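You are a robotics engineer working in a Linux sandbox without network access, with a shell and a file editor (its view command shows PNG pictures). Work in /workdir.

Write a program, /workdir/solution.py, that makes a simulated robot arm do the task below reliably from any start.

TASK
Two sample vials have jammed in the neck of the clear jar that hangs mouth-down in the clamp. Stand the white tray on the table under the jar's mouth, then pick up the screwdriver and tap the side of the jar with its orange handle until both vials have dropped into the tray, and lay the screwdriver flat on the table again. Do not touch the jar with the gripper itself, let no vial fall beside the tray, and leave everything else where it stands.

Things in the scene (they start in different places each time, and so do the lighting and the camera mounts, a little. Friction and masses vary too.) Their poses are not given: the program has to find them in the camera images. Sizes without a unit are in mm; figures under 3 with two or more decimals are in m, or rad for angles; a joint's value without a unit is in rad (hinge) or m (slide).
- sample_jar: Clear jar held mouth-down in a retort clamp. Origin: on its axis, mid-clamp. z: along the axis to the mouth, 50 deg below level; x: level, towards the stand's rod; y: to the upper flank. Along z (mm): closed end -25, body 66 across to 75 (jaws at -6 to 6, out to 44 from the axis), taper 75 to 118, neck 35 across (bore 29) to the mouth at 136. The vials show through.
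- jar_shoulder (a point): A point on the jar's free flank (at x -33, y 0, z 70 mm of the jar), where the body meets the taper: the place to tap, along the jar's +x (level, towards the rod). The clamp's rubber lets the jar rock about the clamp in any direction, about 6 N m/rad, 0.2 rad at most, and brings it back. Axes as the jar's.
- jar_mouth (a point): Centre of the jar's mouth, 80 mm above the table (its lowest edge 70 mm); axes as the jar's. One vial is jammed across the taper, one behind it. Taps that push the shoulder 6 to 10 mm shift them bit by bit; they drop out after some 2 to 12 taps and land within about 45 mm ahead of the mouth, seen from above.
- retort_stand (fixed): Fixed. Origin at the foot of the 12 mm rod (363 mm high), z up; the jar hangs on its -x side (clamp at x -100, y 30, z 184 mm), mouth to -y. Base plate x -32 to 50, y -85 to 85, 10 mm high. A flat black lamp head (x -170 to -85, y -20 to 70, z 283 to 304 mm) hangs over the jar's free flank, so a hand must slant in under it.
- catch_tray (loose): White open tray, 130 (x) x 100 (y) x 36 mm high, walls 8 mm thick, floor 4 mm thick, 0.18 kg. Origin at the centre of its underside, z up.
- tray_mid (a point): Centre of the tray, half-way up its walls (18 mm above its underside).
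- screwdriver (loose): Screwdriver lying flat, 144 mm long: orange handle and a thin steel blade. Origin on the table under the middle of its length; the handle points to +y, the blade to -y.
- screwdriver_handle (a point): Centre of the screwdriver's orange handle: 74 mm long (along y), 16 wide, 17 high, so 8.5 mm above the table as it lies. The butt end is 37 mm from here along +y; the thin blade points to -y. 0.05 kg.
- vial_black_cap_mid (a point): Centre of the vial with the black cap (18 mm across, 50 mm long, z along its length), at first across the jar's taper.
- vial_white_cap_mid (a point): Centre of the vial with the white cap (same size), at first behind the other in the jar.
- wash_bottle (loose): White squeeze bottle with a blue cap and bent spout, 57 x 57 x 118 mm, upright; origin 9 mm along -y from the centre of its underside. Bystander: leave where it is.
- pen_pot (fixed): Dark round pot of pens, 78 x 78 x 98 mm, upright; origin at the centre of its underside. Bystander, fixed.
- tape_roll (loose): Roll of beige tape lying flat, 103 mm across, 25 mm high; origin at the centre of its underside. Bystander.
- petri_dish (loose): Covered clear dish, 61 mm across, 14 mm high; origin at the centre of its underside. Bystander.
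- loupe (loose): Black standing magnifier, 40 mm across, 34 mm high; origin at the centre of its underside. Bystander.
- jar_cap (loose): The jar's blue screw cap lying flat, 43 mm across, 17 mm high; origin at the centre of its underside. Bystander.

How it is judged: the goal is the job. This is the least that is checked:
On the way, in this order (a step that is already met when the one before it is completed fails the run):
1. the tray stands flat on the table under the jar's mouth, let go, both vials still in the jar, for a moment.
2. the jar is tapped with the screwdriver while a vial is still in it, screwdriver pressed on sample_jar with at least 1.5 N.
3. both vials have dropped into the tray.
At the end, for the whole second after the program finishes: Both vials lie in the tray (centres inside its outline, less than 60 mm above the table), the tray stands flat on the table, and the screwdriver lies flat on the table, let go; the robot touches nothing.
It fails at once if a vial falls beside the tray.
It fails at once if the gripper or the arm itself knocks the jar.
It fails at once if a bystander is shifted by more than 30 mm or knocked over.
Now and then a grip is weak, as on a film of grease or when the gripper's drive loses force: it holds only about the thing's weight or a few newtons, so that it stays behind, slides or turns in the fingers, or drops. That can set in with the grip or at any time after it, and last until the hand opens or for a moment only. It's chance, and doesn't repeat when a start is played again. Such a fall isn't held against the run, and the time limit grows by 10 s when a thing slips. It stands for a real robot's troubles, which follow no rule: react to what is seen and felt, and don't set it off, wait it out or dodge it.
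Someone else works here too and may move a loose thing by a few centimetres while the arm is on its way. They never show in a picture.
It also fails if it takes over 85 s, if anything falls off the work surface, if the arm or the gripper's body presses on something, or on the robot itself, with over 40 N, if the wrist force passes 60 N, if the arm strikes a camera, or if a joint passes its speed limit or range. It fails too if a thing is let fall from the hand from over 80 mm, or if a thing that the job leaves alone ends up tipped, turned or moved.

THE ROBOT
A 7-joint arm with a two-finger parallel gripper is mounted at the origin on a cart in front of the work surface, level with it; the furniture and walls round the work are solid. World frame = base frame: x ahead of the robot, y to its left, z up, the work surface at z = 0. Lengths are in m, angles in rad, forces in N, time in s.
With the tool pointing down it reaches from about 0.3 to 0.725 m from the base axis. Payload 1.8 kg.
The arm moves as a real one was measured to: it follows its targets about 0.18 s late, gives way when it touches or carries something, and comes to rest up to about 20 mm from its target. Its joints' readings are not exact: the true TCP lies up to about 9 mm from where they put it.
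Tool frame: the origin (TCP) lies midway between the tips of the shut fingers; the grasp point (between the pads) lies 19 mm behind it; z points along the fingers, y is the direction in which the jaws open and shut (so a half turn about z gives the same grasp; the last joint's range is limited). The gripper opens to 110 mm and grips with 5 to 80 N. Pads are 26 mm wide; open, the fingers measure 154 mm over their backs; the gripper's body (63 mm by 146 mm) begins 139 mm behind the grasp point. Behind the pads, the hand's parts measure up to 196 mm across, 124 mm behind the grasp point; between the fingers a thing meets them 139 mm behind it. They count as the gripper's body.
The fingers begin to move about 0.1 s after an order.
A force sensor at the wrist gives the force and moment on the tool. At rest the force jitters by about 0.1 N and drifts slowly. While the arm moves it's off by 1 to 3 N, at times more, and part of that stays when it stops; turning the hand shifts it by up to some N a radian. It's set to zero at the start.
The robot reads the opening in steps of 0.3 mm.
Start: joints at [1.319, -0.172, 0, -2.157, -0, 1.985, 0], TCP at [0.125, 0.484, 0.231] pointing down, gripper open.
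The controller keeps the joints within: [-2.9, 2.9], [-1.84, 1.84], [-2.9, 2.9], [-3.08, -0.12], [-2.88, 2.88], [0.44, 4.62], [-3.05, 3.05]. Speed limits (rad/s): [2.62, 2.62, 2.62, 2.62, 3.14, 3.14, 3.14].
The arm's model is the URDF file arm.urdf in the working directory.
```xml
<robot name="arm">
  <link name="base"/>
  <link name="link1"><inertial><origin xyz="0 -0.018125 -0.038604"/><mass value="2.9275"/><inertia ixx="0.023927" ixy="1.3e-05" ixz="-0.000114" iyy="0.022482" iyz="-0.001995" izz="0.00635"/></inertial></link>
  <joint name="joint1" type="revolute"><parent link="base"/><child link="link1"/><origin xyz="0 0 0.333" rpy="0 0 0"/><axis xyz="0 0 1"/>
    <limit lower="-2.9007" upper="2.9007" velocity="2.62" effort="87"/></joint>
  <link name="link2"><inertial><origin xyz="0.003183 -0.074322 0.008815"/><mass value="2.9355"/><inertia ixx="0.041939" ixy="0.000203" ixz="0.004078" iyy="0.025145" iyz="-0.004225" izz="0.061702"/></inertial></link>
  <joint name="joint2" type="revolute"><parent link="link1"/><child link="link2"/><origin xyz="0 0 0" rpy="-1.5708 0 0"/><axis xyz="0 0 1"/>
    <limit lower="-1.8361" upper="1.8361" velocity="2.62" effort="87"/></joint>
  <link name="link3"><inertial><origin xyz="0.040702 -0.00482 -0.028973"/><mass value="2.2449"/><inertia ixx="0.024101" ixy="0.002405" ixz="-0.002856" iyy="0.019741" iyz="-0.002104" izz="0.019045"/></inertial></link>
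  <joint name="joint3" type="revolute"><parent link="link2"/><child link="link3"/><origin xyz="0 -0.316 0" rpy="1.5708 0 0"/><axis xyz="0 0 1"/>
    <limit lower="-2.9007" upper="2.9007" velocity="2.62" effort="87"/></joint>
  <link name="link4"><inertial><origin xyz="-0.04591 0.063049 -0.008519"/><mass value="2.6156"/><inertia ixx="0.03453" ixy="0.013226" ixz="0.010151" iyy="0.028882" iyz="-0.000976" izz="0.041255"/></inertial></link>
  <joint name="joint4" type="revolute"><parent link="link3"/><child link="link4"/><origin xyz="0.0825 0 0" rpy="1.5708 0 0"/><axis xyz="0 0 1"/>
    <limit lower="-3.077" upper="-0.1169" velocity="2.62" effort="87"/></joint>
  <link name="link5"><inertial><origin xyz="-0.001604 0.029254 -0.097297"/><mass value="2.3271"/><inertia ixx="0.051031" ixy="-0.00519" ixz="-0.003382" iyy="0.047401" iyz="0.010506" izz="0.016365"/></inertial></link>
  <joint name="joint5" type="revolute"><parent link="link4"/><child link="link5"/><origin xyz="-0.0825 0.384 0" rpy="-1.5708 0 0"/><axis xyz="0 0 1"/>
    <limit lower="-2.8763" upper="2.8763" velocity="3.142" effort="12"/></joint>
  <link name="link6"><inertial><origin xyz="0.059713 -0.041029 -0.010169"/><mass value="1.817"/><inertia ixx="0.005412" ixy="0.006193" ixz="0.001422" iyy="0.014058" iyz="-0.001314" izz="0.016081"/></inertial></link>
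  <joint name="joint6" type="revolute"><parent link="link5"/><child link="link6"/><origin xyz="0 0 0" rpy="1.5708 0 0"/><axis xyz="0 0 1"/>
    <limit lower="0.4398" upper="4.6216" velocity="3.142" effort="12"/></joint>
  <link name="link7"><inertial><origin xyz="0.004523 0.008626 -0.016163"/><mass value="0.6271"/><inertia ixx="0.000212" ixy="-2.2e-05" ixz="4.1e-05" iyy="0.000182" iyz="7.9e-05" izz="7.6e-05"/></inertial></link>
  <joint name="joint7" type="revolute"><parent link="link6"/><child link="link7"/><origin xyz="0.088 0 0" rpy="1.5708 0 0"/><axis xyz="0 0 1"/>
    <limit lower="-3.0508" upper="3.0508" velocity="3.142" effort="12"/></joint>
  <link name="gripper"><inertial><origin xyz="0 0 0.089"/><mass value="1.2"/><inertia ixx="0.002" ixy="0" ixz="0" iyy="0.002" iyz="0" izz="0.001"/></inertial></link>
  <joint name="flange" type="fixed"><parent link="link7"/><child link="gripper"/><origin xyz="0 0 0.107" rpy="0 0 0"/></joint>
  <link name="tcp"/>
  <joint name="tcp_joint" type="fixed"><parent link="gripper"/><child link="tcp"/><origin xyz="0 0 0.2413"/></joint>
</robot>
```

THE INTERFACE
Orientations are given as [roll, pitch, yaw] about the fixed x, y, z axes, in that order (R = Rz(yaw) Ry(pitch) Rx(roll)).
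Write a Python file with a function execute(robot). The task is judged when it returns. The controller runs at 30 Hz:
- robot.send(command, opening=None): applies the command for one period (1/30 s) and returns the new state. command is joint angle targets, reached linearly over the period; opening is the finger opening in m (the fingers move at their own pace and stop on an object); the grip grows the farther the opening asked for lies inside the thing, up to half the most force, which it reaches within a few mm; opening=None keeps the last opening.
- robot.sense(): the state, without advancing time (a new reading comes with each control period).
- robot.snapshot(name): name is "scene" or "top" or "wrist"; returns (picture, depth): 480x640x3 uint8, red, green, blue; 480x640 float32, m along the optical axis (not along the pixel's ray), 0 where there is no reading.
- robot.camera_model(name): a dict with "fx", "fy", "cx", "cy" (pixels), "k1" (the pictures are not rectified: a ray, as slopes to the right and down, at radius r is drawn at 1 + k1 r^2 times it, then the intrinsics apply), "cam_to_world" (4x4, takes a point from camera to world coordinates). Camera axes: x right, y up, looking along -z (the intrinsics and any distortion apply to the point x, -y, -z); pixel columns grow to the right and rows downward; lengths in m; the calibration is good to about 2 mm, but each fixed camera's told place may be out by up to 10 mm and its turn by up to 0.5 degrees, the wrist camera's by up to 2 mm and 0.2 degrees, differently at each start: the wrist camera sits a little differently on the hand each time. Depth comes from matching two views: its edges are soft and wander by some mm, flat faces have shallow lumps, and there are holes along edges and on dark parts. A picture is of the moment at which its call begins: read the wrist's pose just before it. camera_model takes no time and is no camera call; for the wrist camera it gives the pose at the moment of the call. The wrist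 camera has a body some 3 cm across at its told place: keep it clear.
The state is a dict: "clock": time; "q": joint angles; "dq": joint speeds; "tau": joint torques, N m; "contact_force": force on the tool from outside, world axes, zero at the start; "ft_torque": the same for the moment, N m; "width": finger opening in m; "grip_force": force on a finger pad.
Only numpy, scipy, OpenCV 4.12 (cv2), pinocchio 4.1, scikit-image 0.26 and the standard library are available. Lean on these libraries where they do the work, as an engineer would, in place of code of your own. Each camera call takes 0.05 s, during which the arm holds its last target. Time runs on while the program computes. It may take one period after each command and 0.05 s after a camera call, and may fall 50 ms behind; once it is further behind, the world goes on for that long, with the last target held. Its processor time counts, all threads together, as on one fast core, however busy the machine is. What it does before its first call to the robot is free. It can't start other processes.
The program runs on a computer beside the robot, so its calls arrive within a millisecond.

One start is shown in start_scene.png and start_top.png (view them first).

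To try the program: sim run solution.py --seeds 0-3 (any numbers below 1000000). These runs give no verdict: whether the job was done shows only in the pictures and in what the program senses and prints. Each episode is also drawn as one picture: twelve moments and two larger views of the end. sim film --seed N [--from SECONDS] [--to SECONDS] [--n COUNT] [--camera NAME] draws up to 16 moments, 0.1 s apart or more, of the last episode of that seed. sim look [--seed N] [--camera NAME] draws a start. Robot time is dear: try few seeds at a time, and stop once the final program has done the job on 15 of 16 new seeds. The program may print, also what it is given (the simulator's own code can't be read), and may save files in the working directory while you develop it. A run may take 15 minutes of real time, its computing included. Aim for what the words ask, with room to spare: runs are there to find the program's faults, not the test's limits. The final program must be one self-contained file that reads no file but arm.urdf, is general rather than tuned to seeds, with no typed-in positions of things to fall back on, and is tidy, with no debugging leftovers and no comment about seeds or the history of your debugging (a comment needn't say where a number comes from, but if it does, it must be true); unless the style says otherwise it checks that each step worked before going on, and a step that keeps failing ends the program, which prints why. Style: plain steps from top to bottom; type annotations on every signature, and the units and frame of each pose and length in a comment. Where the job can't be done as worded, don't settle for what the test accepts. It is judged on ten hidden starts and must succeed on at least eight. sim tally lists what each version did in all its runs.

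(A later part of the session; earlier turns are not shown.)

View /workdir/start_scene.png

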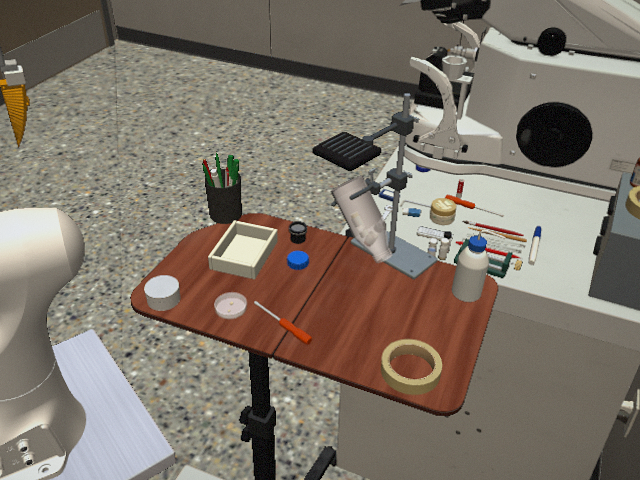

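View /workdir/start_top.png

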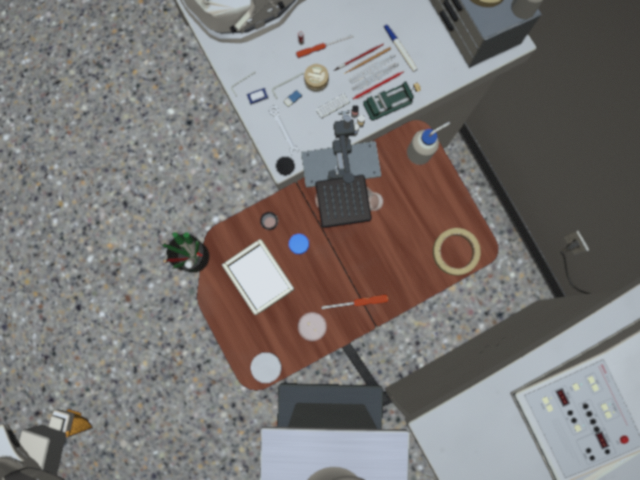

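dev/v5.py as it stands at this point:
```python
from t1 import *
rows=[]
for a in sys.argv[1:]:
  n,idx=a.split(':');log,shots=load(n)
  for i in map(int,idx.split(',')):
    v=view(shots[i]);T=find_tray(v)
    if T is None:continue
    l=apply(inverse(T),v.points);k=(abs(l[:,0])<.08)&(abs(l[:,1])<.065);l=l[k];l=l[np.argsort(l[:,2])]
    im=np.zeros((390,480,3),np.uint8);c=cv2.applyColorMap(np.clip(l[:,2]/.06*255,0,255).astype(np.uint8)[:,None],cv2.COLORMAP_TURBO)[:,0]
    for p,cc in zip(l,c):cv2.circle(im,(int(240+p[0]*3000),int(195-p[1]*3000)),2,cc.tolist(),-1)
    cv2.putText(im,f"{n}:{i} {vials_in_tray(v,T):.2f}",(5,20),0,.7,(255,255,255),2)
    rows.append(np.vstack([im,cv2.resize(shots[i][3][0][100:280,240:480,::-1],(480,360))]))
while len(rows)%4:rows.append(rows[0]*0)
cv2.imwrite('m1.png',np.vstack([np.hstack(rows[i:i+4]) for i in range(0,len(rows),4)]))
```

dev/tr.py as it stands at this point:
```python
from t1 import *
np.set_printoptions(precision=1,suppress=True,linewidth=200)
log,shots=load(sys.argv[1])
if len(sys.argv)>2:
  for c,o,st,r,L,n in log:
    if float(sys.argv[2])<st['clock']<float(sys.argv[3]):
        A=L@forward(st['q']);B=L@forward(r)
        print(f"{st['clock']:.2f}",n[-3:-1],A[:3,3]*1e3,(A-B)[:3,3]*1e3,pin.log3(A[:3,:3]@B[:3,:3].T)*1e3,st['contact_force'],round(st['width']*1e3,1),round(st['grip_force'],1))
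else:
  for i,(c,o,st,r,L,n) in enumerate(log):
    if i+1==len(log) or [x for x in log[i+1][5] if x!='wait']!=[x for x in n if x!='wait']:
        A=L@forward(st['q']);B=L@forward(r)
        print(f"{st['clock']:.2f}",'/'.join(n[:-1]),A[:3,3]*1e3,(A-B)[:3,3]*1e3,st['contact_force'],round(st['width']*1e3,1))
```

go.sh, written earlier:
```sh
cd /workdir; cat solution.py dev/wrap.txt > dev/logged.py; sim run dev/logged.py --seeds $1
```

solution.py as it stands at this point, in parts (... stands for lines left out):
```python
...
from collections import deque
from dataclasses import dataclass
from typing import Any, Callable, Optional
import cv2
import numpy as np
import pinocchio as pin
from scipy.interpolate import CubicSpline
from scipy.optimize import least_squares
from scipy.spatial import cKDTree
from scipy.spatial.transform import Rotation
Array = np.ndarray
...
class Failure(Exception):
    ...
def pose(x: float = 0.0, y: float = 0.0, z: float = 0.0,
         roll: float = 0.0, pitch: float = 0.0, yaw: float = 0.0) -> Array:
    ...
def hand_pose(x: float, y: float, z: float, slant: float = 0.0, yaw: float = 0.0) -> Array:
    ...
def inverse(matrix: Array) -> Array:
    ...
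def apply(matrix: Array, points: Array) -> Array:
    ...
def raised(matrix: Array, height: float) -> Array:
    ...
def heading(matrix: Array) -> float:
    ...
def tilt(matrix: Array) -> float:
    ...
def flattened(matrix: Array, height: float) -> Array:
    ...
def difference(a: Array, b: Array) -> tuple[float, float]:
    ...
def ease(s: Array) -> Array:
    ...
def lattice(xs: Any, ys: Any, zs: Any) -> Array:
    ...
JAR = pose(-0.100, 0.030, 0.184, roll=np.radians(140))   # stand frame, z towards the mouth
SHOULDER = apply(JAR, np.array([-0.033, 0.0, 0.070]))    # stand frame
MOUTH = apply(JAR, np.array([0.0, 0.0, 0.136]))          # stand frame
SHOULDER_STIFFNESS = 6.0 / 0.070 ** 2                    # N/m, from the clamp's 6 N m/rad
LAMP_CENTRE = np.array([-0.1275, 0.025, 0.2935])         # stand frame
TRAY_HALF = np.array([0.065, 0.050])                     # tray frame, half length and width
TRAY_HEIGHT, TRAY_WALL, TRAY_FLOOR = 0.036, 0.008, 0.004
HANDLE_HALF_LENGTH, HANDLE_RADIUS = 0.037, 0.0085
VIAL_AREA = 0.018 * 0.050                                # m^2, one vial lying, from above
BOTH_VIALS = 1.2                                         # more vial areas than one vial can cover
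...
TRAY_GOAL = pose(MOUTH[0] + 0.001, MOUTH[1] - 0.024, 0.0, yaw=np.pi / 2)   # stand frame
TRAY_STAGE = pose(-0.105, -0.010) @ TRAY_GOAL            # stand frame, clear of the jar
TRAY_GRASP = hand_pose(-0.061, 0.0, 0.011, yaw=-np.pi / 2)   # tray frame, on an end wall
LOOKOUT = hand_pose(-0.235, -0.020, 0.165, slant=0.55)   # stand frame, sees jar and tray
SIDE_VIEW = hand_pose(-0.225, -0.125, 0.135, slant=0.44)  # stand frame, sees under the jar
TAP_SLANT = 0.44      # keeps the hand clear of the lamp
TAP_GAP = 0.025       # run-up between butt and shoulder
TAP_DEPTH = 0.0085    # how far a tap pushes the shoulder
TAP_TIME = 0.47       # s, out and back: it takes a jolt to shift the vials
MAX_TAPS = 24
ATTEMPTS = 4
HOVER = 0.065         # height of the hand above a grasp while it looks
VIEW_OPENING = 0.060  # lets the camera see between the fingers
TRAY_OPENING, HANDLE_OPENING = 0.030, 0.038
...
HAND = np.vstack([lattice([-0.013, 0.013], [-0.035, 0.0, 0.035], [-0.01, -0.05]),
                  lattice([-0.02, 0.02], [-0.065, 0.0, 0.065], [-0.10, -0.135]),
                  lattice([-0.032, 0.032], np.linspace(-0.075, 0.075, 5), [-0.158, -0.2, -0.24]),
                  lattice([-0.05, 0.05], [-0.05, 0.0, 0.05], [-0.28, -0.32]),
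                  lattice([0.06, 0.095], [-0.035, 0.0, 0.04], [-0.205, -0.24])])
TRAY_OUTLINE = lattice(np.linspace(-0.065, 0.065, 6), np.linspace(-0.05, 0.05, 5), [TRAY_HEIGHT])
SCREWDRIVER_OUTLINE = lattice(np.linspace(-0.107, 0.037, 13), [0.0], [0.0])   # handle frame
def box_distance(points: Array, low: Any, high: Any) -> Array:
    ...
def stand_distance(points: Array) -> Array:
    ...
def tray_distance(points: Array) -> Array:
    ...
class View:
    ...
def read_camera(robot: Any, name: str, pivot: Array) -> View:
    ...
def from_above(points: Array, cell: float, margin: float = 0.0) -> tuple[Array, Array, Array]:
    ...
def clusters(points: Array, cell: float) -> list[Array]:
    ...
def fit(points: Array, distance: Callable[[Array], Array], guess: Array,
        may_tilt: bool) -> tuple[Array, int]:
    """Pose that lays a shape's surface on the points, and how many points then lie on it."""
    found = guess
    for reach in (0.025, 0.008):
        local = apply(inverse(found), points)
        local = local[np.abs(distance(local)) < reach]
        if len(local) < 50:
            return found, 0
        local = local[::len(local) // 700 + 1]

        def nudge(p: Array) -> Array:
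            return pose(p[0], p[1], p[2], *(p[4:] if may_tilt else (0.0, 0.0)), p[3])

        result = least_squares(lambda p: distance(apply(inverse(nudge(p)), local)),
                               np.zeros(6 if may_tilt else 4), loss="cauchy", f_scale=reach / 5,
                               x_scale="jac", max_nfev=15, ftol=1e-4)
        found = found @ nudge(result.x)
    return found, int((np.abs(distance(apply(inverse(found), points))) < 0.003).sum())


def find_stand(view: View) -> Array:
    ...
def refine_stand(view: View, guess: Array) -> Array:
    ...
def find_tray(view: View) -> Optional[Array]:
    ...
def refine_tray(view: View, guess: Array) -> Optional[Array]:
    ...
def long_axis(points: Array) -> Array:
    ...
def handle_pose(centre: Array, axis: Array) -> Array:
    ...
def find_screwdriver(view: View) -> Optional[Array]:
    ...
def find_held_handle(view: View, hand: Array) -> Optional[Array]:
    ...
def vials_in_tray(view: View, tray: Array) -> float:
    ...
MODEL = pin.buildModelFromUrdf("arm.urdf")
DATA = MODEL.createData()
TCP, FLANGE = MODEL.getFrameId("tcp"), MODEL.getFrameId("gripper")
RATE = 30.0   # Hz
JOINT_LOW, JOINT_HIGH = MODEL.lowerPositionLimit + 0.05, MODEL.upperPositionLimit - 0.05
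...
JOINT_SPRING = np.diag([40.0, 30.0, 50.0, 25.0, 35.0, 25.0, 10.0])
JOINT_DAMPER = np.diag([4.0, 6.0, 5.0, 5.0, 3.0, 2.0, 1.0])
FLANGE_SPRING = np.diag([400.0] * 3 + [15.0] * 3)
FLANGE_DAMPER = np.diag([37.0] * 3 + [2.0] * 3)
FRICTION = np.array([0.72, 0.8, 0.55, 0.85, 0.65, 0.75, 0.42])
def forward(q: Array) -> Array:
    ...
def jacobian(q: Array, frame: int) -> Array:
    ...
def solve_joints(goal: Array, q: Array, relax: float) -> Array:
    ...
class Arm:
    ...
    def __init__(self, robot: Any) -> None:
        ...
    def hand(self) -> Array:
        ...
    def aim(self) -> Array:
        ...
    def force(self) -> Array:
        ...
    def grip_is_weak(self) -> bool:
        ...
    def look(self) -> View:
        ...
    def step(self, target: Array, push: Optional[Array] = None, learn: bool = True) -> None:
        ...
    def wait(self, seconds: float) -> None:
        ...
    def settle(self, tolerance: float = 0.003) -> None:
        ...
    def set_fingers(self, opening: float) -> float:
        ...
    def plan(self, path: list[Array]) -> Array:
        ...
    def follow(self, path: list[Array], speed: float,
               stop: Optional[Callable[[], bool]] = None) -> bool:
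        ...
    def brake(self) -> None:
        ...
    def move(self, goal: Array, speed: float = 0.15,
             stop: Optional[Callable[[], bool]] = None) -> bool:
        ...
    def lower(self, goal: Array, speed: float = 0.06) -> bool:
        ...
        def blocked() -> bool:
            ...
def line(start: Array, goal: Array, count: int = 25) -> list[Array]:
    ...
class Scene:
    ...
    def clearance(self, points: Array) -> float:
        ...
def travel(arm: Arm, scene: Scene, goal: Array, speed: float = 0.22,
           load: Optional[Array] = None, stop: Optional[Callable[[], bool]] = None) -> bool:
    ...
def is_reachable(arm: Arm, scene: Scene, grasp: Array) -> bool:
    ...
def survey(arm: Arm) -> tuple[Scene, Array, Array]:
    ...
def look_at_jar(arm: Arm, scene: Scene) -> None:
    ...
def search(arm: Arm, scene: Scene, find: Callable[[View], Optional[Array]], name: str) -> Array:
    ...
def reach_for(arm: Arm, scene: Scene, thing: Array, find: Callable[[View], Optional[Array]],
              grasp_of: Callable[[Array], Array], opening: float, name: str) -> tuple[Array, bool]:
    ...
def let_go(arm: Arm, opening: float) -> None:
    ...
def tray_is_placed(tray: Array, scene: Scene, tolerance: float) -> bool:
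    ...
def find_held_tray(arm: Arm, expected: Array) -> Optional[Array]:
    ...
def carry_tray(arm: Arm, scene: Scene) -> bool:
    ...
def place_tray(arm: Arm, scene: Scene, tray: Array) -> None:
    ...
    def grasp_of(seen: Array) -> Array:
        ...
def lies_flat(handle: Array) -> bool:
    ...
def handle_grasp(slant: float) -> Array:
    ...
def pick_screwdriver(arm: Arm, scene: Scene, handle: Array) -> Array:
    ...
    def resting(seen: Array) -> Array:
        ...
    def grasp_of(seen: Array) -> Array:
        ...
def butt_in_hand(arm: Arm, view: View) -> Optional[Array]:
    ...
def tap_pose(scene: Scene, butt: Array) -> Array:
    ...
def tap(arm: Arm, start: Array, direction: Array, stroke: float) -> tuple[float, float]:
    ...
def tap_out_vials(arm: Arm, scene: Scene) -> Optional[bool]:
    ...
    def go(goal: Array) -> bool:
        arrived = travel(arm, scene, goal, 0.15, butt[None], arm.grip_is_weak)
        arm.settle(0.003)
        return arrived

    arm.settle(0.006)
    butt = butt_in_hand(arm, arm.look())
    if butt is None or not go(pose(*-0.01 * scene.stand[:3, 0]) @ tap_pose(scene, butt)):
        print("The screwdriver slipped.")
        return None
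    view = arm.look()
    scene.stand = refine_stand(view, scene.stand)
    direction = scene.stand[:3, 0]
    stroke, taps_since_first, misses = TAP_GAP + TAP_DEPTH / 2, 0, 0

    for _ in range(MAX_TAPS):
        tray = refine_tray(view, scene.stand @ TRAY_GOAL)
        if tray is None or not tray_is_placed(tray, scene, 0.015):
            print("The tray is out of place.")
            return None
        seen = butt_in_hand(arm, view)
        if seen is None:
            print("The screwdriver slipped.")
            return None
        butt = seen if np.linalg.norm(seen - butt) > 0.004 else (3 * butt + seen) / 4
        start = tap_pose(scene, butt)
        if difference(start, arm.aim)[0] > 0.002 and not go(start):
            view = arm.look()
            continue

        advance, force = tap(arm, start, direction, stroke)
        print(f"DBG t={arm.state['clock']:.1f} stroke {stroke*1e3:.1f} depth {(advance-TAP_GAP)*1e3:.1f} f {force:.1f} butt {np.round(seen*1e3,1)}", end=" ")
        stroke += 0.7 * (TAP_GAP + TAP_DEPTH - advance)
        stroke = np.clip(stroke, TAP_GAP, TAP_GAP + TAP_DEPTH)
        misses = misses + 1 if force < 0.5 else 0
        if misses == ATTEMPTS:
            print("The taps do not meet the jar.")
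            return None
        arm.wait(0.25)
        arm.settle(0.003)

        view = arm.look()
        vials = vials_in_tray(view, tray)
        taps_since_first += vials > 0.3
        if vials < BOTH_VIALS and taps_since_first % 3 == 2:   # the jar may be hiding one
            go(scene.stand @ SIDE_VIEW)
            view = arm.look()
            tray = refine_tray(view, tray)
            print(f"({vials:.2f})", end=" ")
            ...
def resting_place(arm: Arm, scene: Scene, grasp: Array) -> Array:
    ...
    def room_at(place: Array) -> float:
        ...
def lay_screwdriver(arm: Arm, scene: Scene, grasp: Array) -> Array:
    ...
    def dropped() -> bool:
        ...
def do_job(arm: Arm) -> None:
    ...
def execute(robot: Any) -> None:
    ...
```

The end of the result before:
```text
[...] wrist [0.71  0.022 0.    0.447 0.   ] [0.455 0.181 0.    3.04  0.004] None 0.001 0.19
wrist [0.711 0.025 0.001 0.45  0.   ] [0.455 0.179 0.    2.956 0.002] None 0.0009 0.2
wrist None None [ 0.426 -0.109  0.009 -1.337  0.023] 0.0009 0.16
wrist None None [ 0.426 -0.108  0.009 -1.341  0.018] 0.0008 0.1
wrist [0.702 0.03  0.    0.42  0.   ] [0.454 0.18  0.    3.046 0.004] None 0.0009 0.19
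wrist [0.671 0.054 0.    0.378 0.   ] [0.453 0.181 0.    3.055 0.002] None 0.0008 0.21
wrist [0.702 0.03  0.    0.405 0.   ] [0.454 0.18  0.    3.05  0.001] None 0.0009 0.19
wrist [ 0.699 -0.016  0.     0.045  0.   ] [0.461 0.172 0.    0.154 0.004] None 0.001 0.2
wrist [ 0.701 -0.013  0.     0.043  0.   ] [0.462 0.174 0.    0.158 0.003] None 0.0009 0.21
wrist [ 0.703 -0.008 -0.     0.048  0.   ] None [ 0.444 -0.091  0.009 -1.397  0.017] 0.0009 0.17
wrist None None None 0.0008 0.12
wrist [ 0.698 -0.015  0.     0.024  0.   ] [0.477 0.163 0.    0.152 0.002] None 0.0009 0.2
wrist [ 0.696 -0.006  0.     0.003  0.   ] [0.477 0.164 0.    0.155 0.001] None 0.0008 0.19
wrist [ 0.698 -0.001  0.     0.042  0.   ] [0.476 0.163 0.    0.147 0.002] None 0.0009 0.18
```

```bash
cd /workdir; python - <<'E'
s=open('solution.py').read()
def rep(a,b):
    global s
    assert a in s,a
    s=s.replace(a,b)
rep("for reach in (0.025, 0.008):","for reach in (0.025, 0.012, 0.006):")
rep("tray = refine_tray(view, scene.stand @ TRAY_GOAL)","tray = find_tray(view)")
rep('''            tray = refine_tray(view, tray)
''','''            tray = find_tray(view)
''')
open('solution.py','w').write(s)
E
sh dev/go.sh 3-10
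```

```text
seed 3: ran (39.39 s, 0.29 s of it while the program computed)
  peaks (forces smoothed over 0.04 s; joint_speed as a share of its limit): {'wrist_N': 7.03, 'joint_speed': 0.65}; upsets: ['catch_tray was moved 25 mm at 1.4 s']
  printed:
    DBG tray [-2.   4.9  0.1] 0.002 0.002
    DBG t=28.8 stroke 29.2 depth 5.9 f 5.9 butt [47.6  0.8 16.4] vials 0.00
    DBG t=29.9 stroke 31.1 depth 7.2 f 7.6 butt [47.3  0.7 17. ] vials 0.00
    DBG t=31.1 stroke 32.0 depth 7.7 f 8.1 butt [47.6  0.7 16.7] vials 0.00
    DBG t=32.2 stroke 32.6 depth 8.0 f 8.4 butt [47.5  0.8 16.7] vials 1.81
    DBG room 0.035 [-0.23 -0.02] -1.1
    Done: both vials are in the tray and the screwdriver lies on the table.
    log 9 clock 38.0917
seed 4: ran (39.91 s, 0.28 s of it while the program computed)
  peaks (forces smoothed over 0.04 s; joint_speed as a share of its limit): {'wrist_N': 6.57, 'joint_speed': 0.63}
  printed:
    DBG tray [-0.1  3.   0.3] 0.005 0.002
    DBG t=27.6 stroke 29.2 depth 7.0 f 5.2 butt [48.8  1.1 16.8] vials 0.00
    DBG t=28.7 stroke 30.3 depth 7.9 f 6.3 butt [48.8  0.9 16.8] vials 0.00
    DBG t=29.8 stroke 30.7 depth 8.2 f 7.6 butt [48.6  0.8 16.6] vials 0.00
    DBG t=30.9 stroke 30.9 depth 8.5 f 8.1 butt [48.6  0.9 16.8] vials 0.00
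    DBG t=32.0 stroke 31.0 depth 8.6 f 8.6 butt [48.8  0.9 16.8] vials 0.75
    DBG t=33.1 stroke 30.9 depth 8.6 f 8.3 butt [48.5  0.6 17.2] vials 1.59
    DBG room 0.057 [-0.23 -0.02] -1.1
    Done: both vials are in the tray and the screwdriver lies on the table.
    log 10 clock 38.6083
seed 5: ran (39.8 s, 0.3 s of it while the program computed)
  peaks (forces smoothed over 0.04 s; joint_speed as a share of its limit): {'wrist_N': 7.1, 'joint_speed': 0.64}
  printed:
    DBG tray [-1.3  3.5  0.1] -0.002 0.003
    DBG t=27.5 stroke 29.2 depth 6.6 f 6.7 butt [48.7  1.6 17.3] vials 0.00
    DBG t=28.6 stroke 30.6 depth 7.2 f 7.6 butt [48.3  1.6 17.6] vials 0.00
    DBG t=29.7 stroke 31.5 depth 8.0 f 8.0 butt [48.6  1.3 17.5] vials 0.00
    DBG t=30.8 stroke 31.9 depth 8.2 f 8.7 butt [48.4  1.6 17.7] vials 0.00
    DBG t=31.9 stroke 32.1 depth 8.6 f 9.1 butt [48.4  1.6 17.9] vials 0.88
    DBG t=33.0 stroke 32.0 depth 8.6 f 8.3 butt [48.5  1.4 18.1] vials 1.44
    DBG room 0.062 [-0.23 -0.1 ] -1.1
    Done: both vials are in the tray and the screwdriver lies on the table.
    log 8 clock 38.5
seed 6: ran (49.36 s, 0.29 s of it while the program computed)
  peaks (forces smoothed over 0.04 s; joint_speed as a share of its limit): {'wrist_N': 7.61, 'joint_speed': 0.65}
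  printed:
    DBG tray [-0.9  4.7  0.5] 0.002 0.006
    The screwdriver slipped.
    DBG room 0.062 [-0.23 -0.06] -1.1
    DBG tray [3.7 1.6 0.2] 0.006 0.002
    DBG t=35.6 stroke 29.2 depth 6.8 f 5.3 butt [47.6  1.5 16.1] vials 0.00
    DBG t=36.7 stroke 30.5 depth 7.9 f 7.3 butt [47.4  1.4 16.2] vials 0.00
    DBG t=37.9 stroke 30.9 depth 8.2 f 8.4 butt [47.6  1.2 15.9] vials 0.00
    DBG t=39.0 stroke 31.1 depth 8.4 f 7.9 butt [47.6  1.1 15.9] vials 0.00
    DBG t=40.1 stroke 31.2 depth 8.4 f 8.1 butt [47.7  1.3 16. ] vials 0.00
    DBG t=41.2 stroke 31.2 depth 8.9 f 7.5 butt [47.9  1.1 16.2] vials 1.09
    DBG t=42.3 stroke 31.0 depth 9.3 f 8.3 butt [45.9  0.9 18.4] vials 1.39
    DBG room 0.062 [-0.23 -0.04] -1.1
    Done: both vials are in the tray and the screwdriver lies on the table.
    log 11 clock 48.0083
seed 7: ran (35.02 s, 0.22 s of it while the program computed)
  peaks (forces smoothed over 0.04 s; joint_speed as a share of its limit): {'wrist_N': 6.75, 'joint_speed': 0.64}
  printed:
    DBG tray [0.1 3.6 0.6] -0.003 0.005
    DBG t=24.8 stroke 29.2 depth 6.7 f 5.7 butt [46.1 -0.1 17.2] vials 0.00
    DBG t=25.9 stroke 30.5 depth 7.8 f 7.2 butt [46.4  0.  17.9] vials 0.00
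    DBG t=27.0 stroke 30.9 depth 8.1 f 8.2 butt [45.8 -0.1 17.4] vials 0.00
    DBG t=28.1 stroke 31.2 depth 8.4 f 7.9 butt [46.1 -0.  17.6] vials 1.63
    DBG room 0.076 [-0.245 -0.1  ] -1.1
    Done: both vials are in the tray and the screwdriver lies on the table.
    log 12 clock 33.7167
seed 8: ran (42.78 s, 0.33 s of it while the program computed)
  peaks (forces smoothed over 0.04 s; joint_speed as a share of its limit): {'wrist_N': 7.67, 'joint_speed': 0.65}; upsets: ['catch_tray was moved 16 mm at 4.6 s']
  printed:
    DBG tray [-4.4  4.  -0.1] -0.014 0.001
    DBG t=29.1 stroke 29.2 depth 6.2 f 6.8 butt [46.6 -0.  16.6] vials 0.00
    DBG t=30.2 stroke 30.8 depth 7.5 f 8.1 butt [46.6 -0.1 16.8] vials 0.00
    DBG t=31.3 stroke 31.6 depth 7.8 f 8.5 butt [46.1 -0.2 16.9] vials 0.00
    DBG t=32.4 stroke 32.1 depth 8.0 f 8.5 butt [46.3 -0.3 17.5] vials 0.00
    DBG t=33.5 stroke 32.4 depth 8.1 f 8.3 butt [46.  -0.  17.3] vials 1.13
    DBG t=34.5 stroke 32.7 depth 8.4 f 9.4 butt [46.1 -0.3 18.5] vials 1.74
    DBG room 0.048 [-0.23 -0.02] -1.1
    Done: both vials are in the tray and the screwdriver lies on the table.
    log 13 clock 41.4833
seed 9: ran (42.42 s, 0.33 s of it while the program computed)
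  peaks (forces smoothed over 0.04 s; joint_speed as a share of its limit): {'wrist_N': 7.48, 'joint_speed': 0.65}; upsets: ['catch_tray was moved 22 mm at 5.0 s']
  printed:
    DBG tray [-2.8  5.6  0.3] -0.002 0.001
    DBG t=29.9 stroke 29.2 depth 7.7 f 6.2 butt [46.2  1.6 16.5] vials 0.00
    DBG t=30.9 stroke 29.8 depth 8.1 f 6.8 butt [46.1  1.7 16.7] vials 0.00
    DBG t=32.0 stroke 30.1 depth 8.2 f 7.1 butt [46.3  1.3 16.6] vials 0.00
    DBG t=33.1 stroke 30.3 depth 8.3 f 7.0 butt [46.   1.4 16.8] vials 0.00
    DBG t=34.1 stroke 30.4 depth 8.2 f 7.4 butt [46.   1.3 16.9] vials 0.87
    DBG t=35.2 stroke 30.6 depth 8.3 f 7.4 butt [45.3  1.5 17.1] vials 1.48
    DBG room 0.031 [-0.215 -0.1  ] -0.7
    Done: both vials are in the tray and the screwdriver lies on the table.
    log 14 clock 41.1167
seed 10: ran (58.86 s, 0.74 s of it while the program computed)
  peaks (forces smoothed over 0.04 s; joint_speed as a share of its limit): {'wrist_N': 7.93, 'joint_speed': 0.66}
  printed:
    DBG tray [-0.6  2.9  0.4] 0.004 0.001
    DBG t=25.3 stroke 29.2 depth 6.3 f 6.5 butt [45.9 -0.5 17.3] vials 0.00
    DBG t=26.3 stroke 30.8 depth 7.5 f 7.9 butt [44.7 -0.7 16.8] vials 0.00
    DBG t=27.4 stroke 31.5 depth 8.0 f 7.7 butt [46.  -0.6 17.2] vials 0.00
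    DBG t=28.5 stroke 31.9 depth 8.0 f 9.1 butt [44.8 -0.7 17. ] vials 0.00
    DBG t=29.5 stroke 32.3 depth 8.2 f 9.1 butt [45.1 -0.6 17. ] vials 0.85
    DBG t=30.6 stroke 32.5 depth 8.4 f 8.4 butt [45.2 -0.8 17.6] (0.86) vials 1.00
    DBG t=33.6 stroke 32.5 depth 8.1 f 8.6 butt [45.6 -0.6 18.1] vials 0.77
    DBG t=34.7 stroke 32.8 depth 8.3 f 8.9 butt [45.9 -0.6 18.1] vials 0.81
    DBG t=35.8 stroke 33.0 depth 8.6 f 8.8 butt [44.8 -0.6 17.5] (0.80) vials 0.77
    DBG t=39.0 stroke 32.9 depth 7.4 f 8.6 butt [44.8 -0.7 17.4] vials 0.79
    DBG t=40.1 stroke 33.5 depth 8.3 f 8.9 butt [45.1 -0.8 17.8] vials 0.88
    DBG t=41.2 stroke 33.5 depth 8.4 f 9.6 butt [45.1 -0.6 18. ] (0.84) vials 0.88
    DBG t=44.5 stroke 33.5 depth 7.9 f 8.8 butt [45.8 -0.7 18.2] vials 0.83
    DBG t=45.6 stroke 33.5 depth 8.3 f 8.9 butt [45.6 -0.7 18.5] vials 0.82
    DBG t=46.7 stroke 33.5 depth 8.5 f 8.9 butt [45.1 -0.7 18.2] (0.86) vials 0.81
    DBG t=49.7 stroke 33.5 depth 7.9 f 8.3 butt [45.7 -0.7 18.5] vials 0.91
    DBG t=50.8 stroke 33.5 depth 8.2 f 8.9 butt [44.8 -0.5 18.5] vials 0.75
    DBG room 0.077 [-0.245 -0.08 ] -1.1
    Stopped: for all the tapping, two vials are not to be seen in the tray.
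    log 15 clock 57.4917
seed 3 drawn, picture: /workdir/pics/film_33_3.png
seed 4 drawn, picture: /workdir/pics/film_33_4.png
seed 5 drawn, picture: /workdir/pics/film_33_5.png
seed 6 drawn, picture: /workdir/pics/film_33_6.png
seed 7 drawn, picture: /workdir/pics/film_33_7.png
seed 8 drawn, picture: /workdir/pics/film_33_8.png
seed 9 drawn, picture: /workdir/pics/film_33_9.png
seed 10 drawn, picture: /workdir/pics/film_33_10.png
8 run
```

```bash
cd /workdir; python dev/v5.py 15:16,17,18,19,20,22,23,34 ; python dev/tr.py 11 | sed -n 20,45p
```

View /workdir/m1.png

View /workdir/pics/film_33_10.png

```text
15.09 place_tray/let_go/move/follow [ 644.8 -167.4   77.3] [ 1.9 -0.7  2.3] [ 1.1 -1.7  4.7] 30.0
15.29 place_tray/let_go/wait [ 641.9 -166.7   77.9] [-1.   0.   2.9] [ 0.6 -1.7  0.1] 52.1
15.43 place_tray/let_go/settle/wait [ 640.7 -166.5   74.3] [-2.2  0.3 -0.7] [ 1.2 -1.1 -0.1] 59.4
18.56 place_tray/look_at_jar/travel/follow [484.3 -72.9 165.7] [0.1 0.1 1. ] [ 1.2 -1.3  1. ] 60.0
18.69 place_tray/look_at_jar/settle/wait [484.2 -72.9 165.6] [-0.   0.1  0.9] [ 0.8 -1.4  1.1] 60.0
20.69 pick_screwdriver/reach_for/travel/follow [ 416.  -110.1   71.5] [0.7 0.1 0.1] [-0.2 -3.3  0.8] 60.0
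20.82 pick_screwdriver/reach_for/settle/wait [ 416.  -110.1   71.4] [0.6 0.2 0.1] [-0.2 -3.   0.9] 60.0
21.94 pick_screwdriver/reach_for/lower/move/follow [ 420.9 -107.5    7. ] [ 0.5 -1.1  0.6] [ 0.2 -2.7  0.8] 37.9
22.07 pick_screwdriver/reach_for/lower/settle/wait [ 421.1 -107.2    7.1] [ 0.7 -0.9  0.7] [-0.7 -3.1  0.7] 37.9
22.44 pick_screwdriver/set_fingers/wait [ 421.2 -107.     7. ] [ 0.7 -0.7  0.7] [-0.4 -2.8  1.1] 14.1
23.51 pick_screwdriver/move/follow [ 419.  -106.2   69.5] [-1.4  0.2 -1.8] [-0.5 -3.2  0.7] 14.1
23.64 tap_out_vials/settle/wait [ 419.4 -106.1   69.8] [-1.   0.2 -1.5] [-0.4 -2.9  0.5] 14.1
23.89 tap_out_vials/go/travel/follow [ 420.  -106.1   70.3] [-1.1 -0.1 -1.5] [-0.3 -3.   0. ] 15.6
23.93 tap_out_vials/go/travel/follow/brake [ 420.  -106.1   70.4] [-1.  -0.1 -1.4] [-0.2 -2.7 -0.4] 13.3
24.06 tap_out_vials/go/settle/wait [ 420.4 -106.    71. ] [-0.6 -0.  -0.9] [-0.  -3.1  0.1] 9.9
24.79 lay_screwdriver/travel/follow [485.2 -96.4  68.8] [-0.1  0.5 -2.6] [ 0.5 -3.1  0.1] 9.9
24.93 lay_screwdriver/settle/wait [484.5 -95.8  67.9] [-0.8  1.1 -3.4] [ 0.1 -2.9  0.2] 9.9
26.31 lay_screwdriver/lower/move/follow [486.2 -96.4   9.7] [0.8 0.5 3.3] [-2.3 -1.3  4.9] 10.2
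27.34 lay_screwdriver/lower/settle [485.9 -96.5   8.8] [0.5 0.4 2.5] [-2.4 -0.3  7.2] 10.5
27.68 lay_screwdriver/lower/move/follow [486.5 -96.8   9.8] [ 0.6 -0.3 -1. ] [-1.6 -0.7  5.2] 10.2
28.14 lay_screwdriver/let_go/set_fingers/wait [486.2 -96.9   9.7] [ 0.3 -0.5 -1.1] [-0.1 -2.8  1.1] 37.9
29.04 lay_screwdriver/let_go/move/follow [485.3 -96.2  73.5] [-0.6  0.3 -1.5] [-0.4 -2.9  1.2] 37.9
29.24 lay_screwdriver/let_go/wait [485.3 -96.2  73.6] [-0.6  0.2 -1.4] [ 0.2 -3.1  0.5] 55.5
29.38 lay_screwdriver/let_go/settle/wait [485.3 -96.2  73.6] [-0.6  0.3 -1.4] [-0.1 -2.9  0.6] 59.7
29.81 pick_screwdriver/reach_for/travel/follow [483.6 -95.2  70.3] [-1.  -0.4 -1.1] [-0.  -3.1  0.6] 60.0
29.94 pick_screwdriver/reach_for/settle/wait [483.4 -94.8  69.6] [-1.3 -0.  -1.8] [-0.1 -2.7  0.7] 60.0
```

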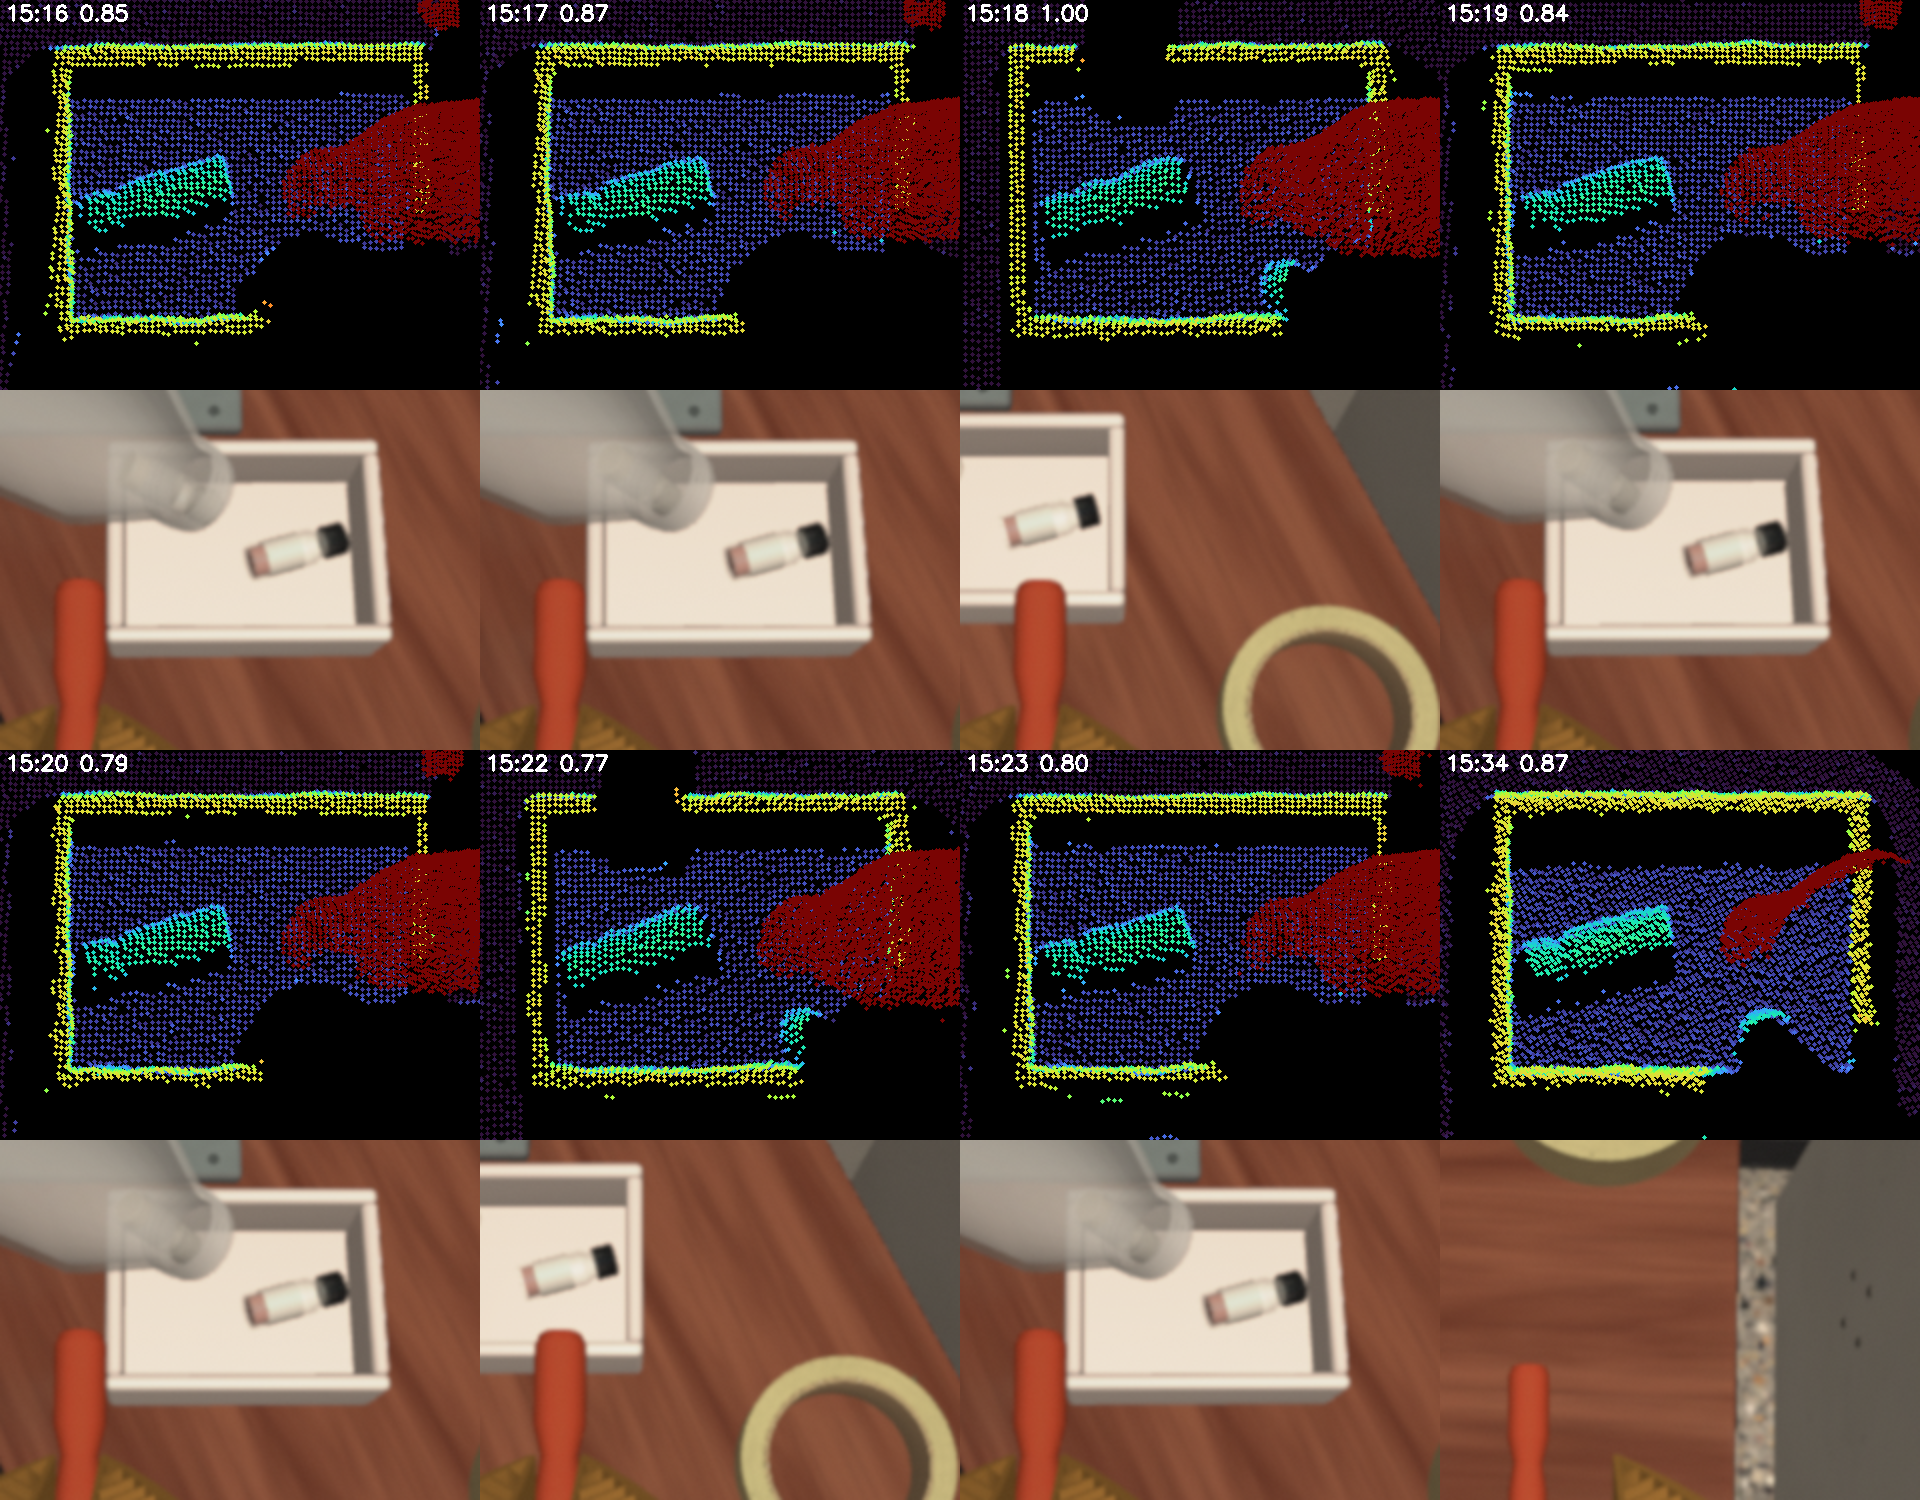

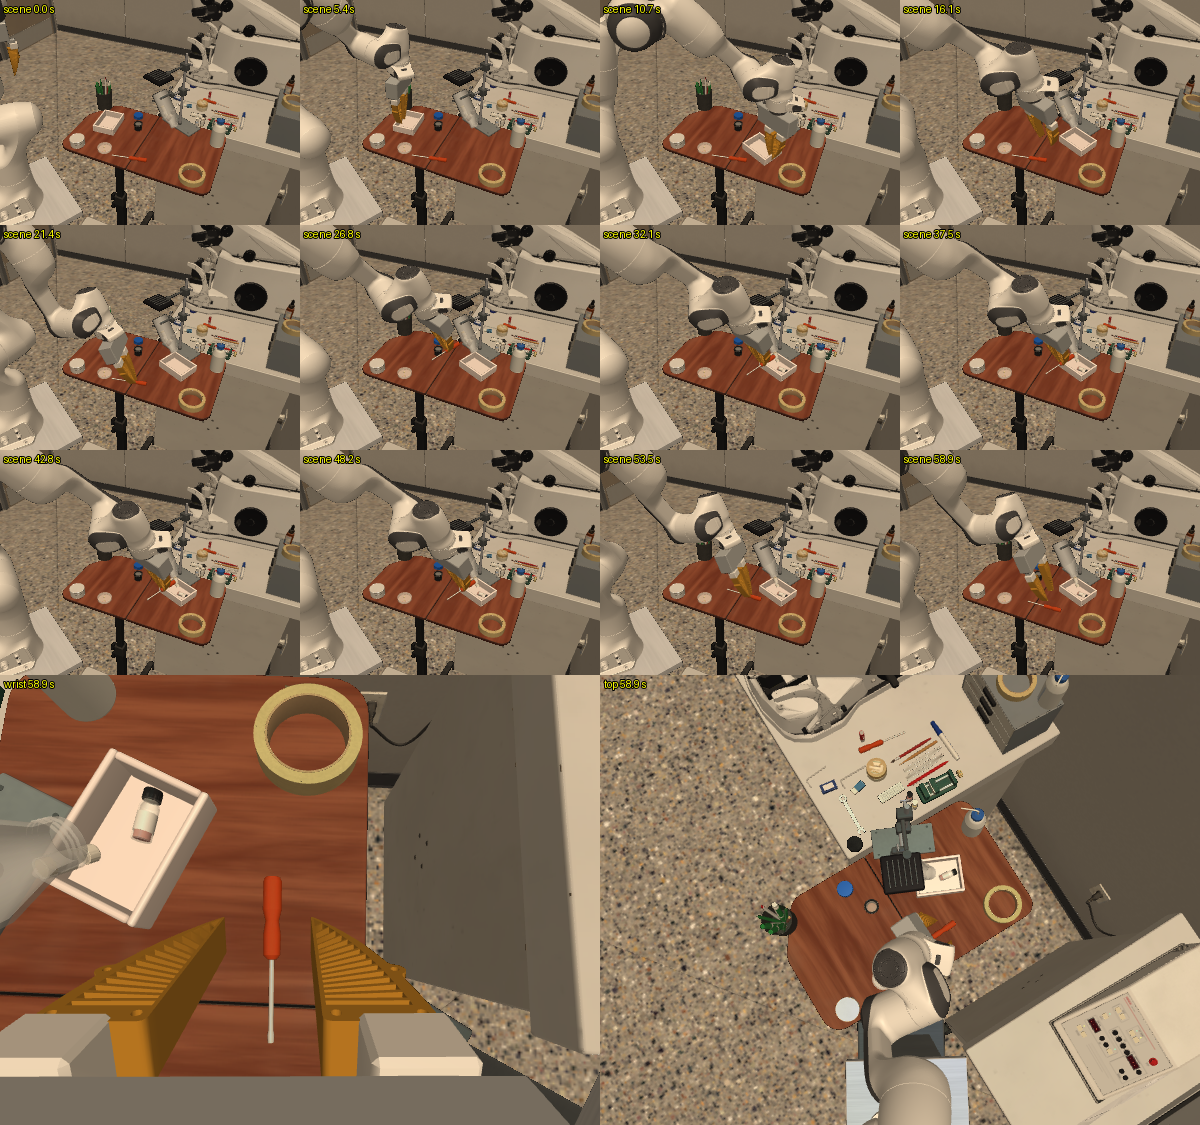

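```bash
cd /workdir; sim film --seed 10 --from 29.0 --to 30.5 --n 16 --camera wrist;  sim film --seed 10 --from 29.2 --to 29.8 --n 6 --camera scene; ls -t pics | head -2
```

View /workdir/pics/part_5_10.png

```text
picture: /workdir/pics/part_5_10.png
picture: /workdir/pics/part_6_10.png
part_6_10.png
part_5_10.png
```

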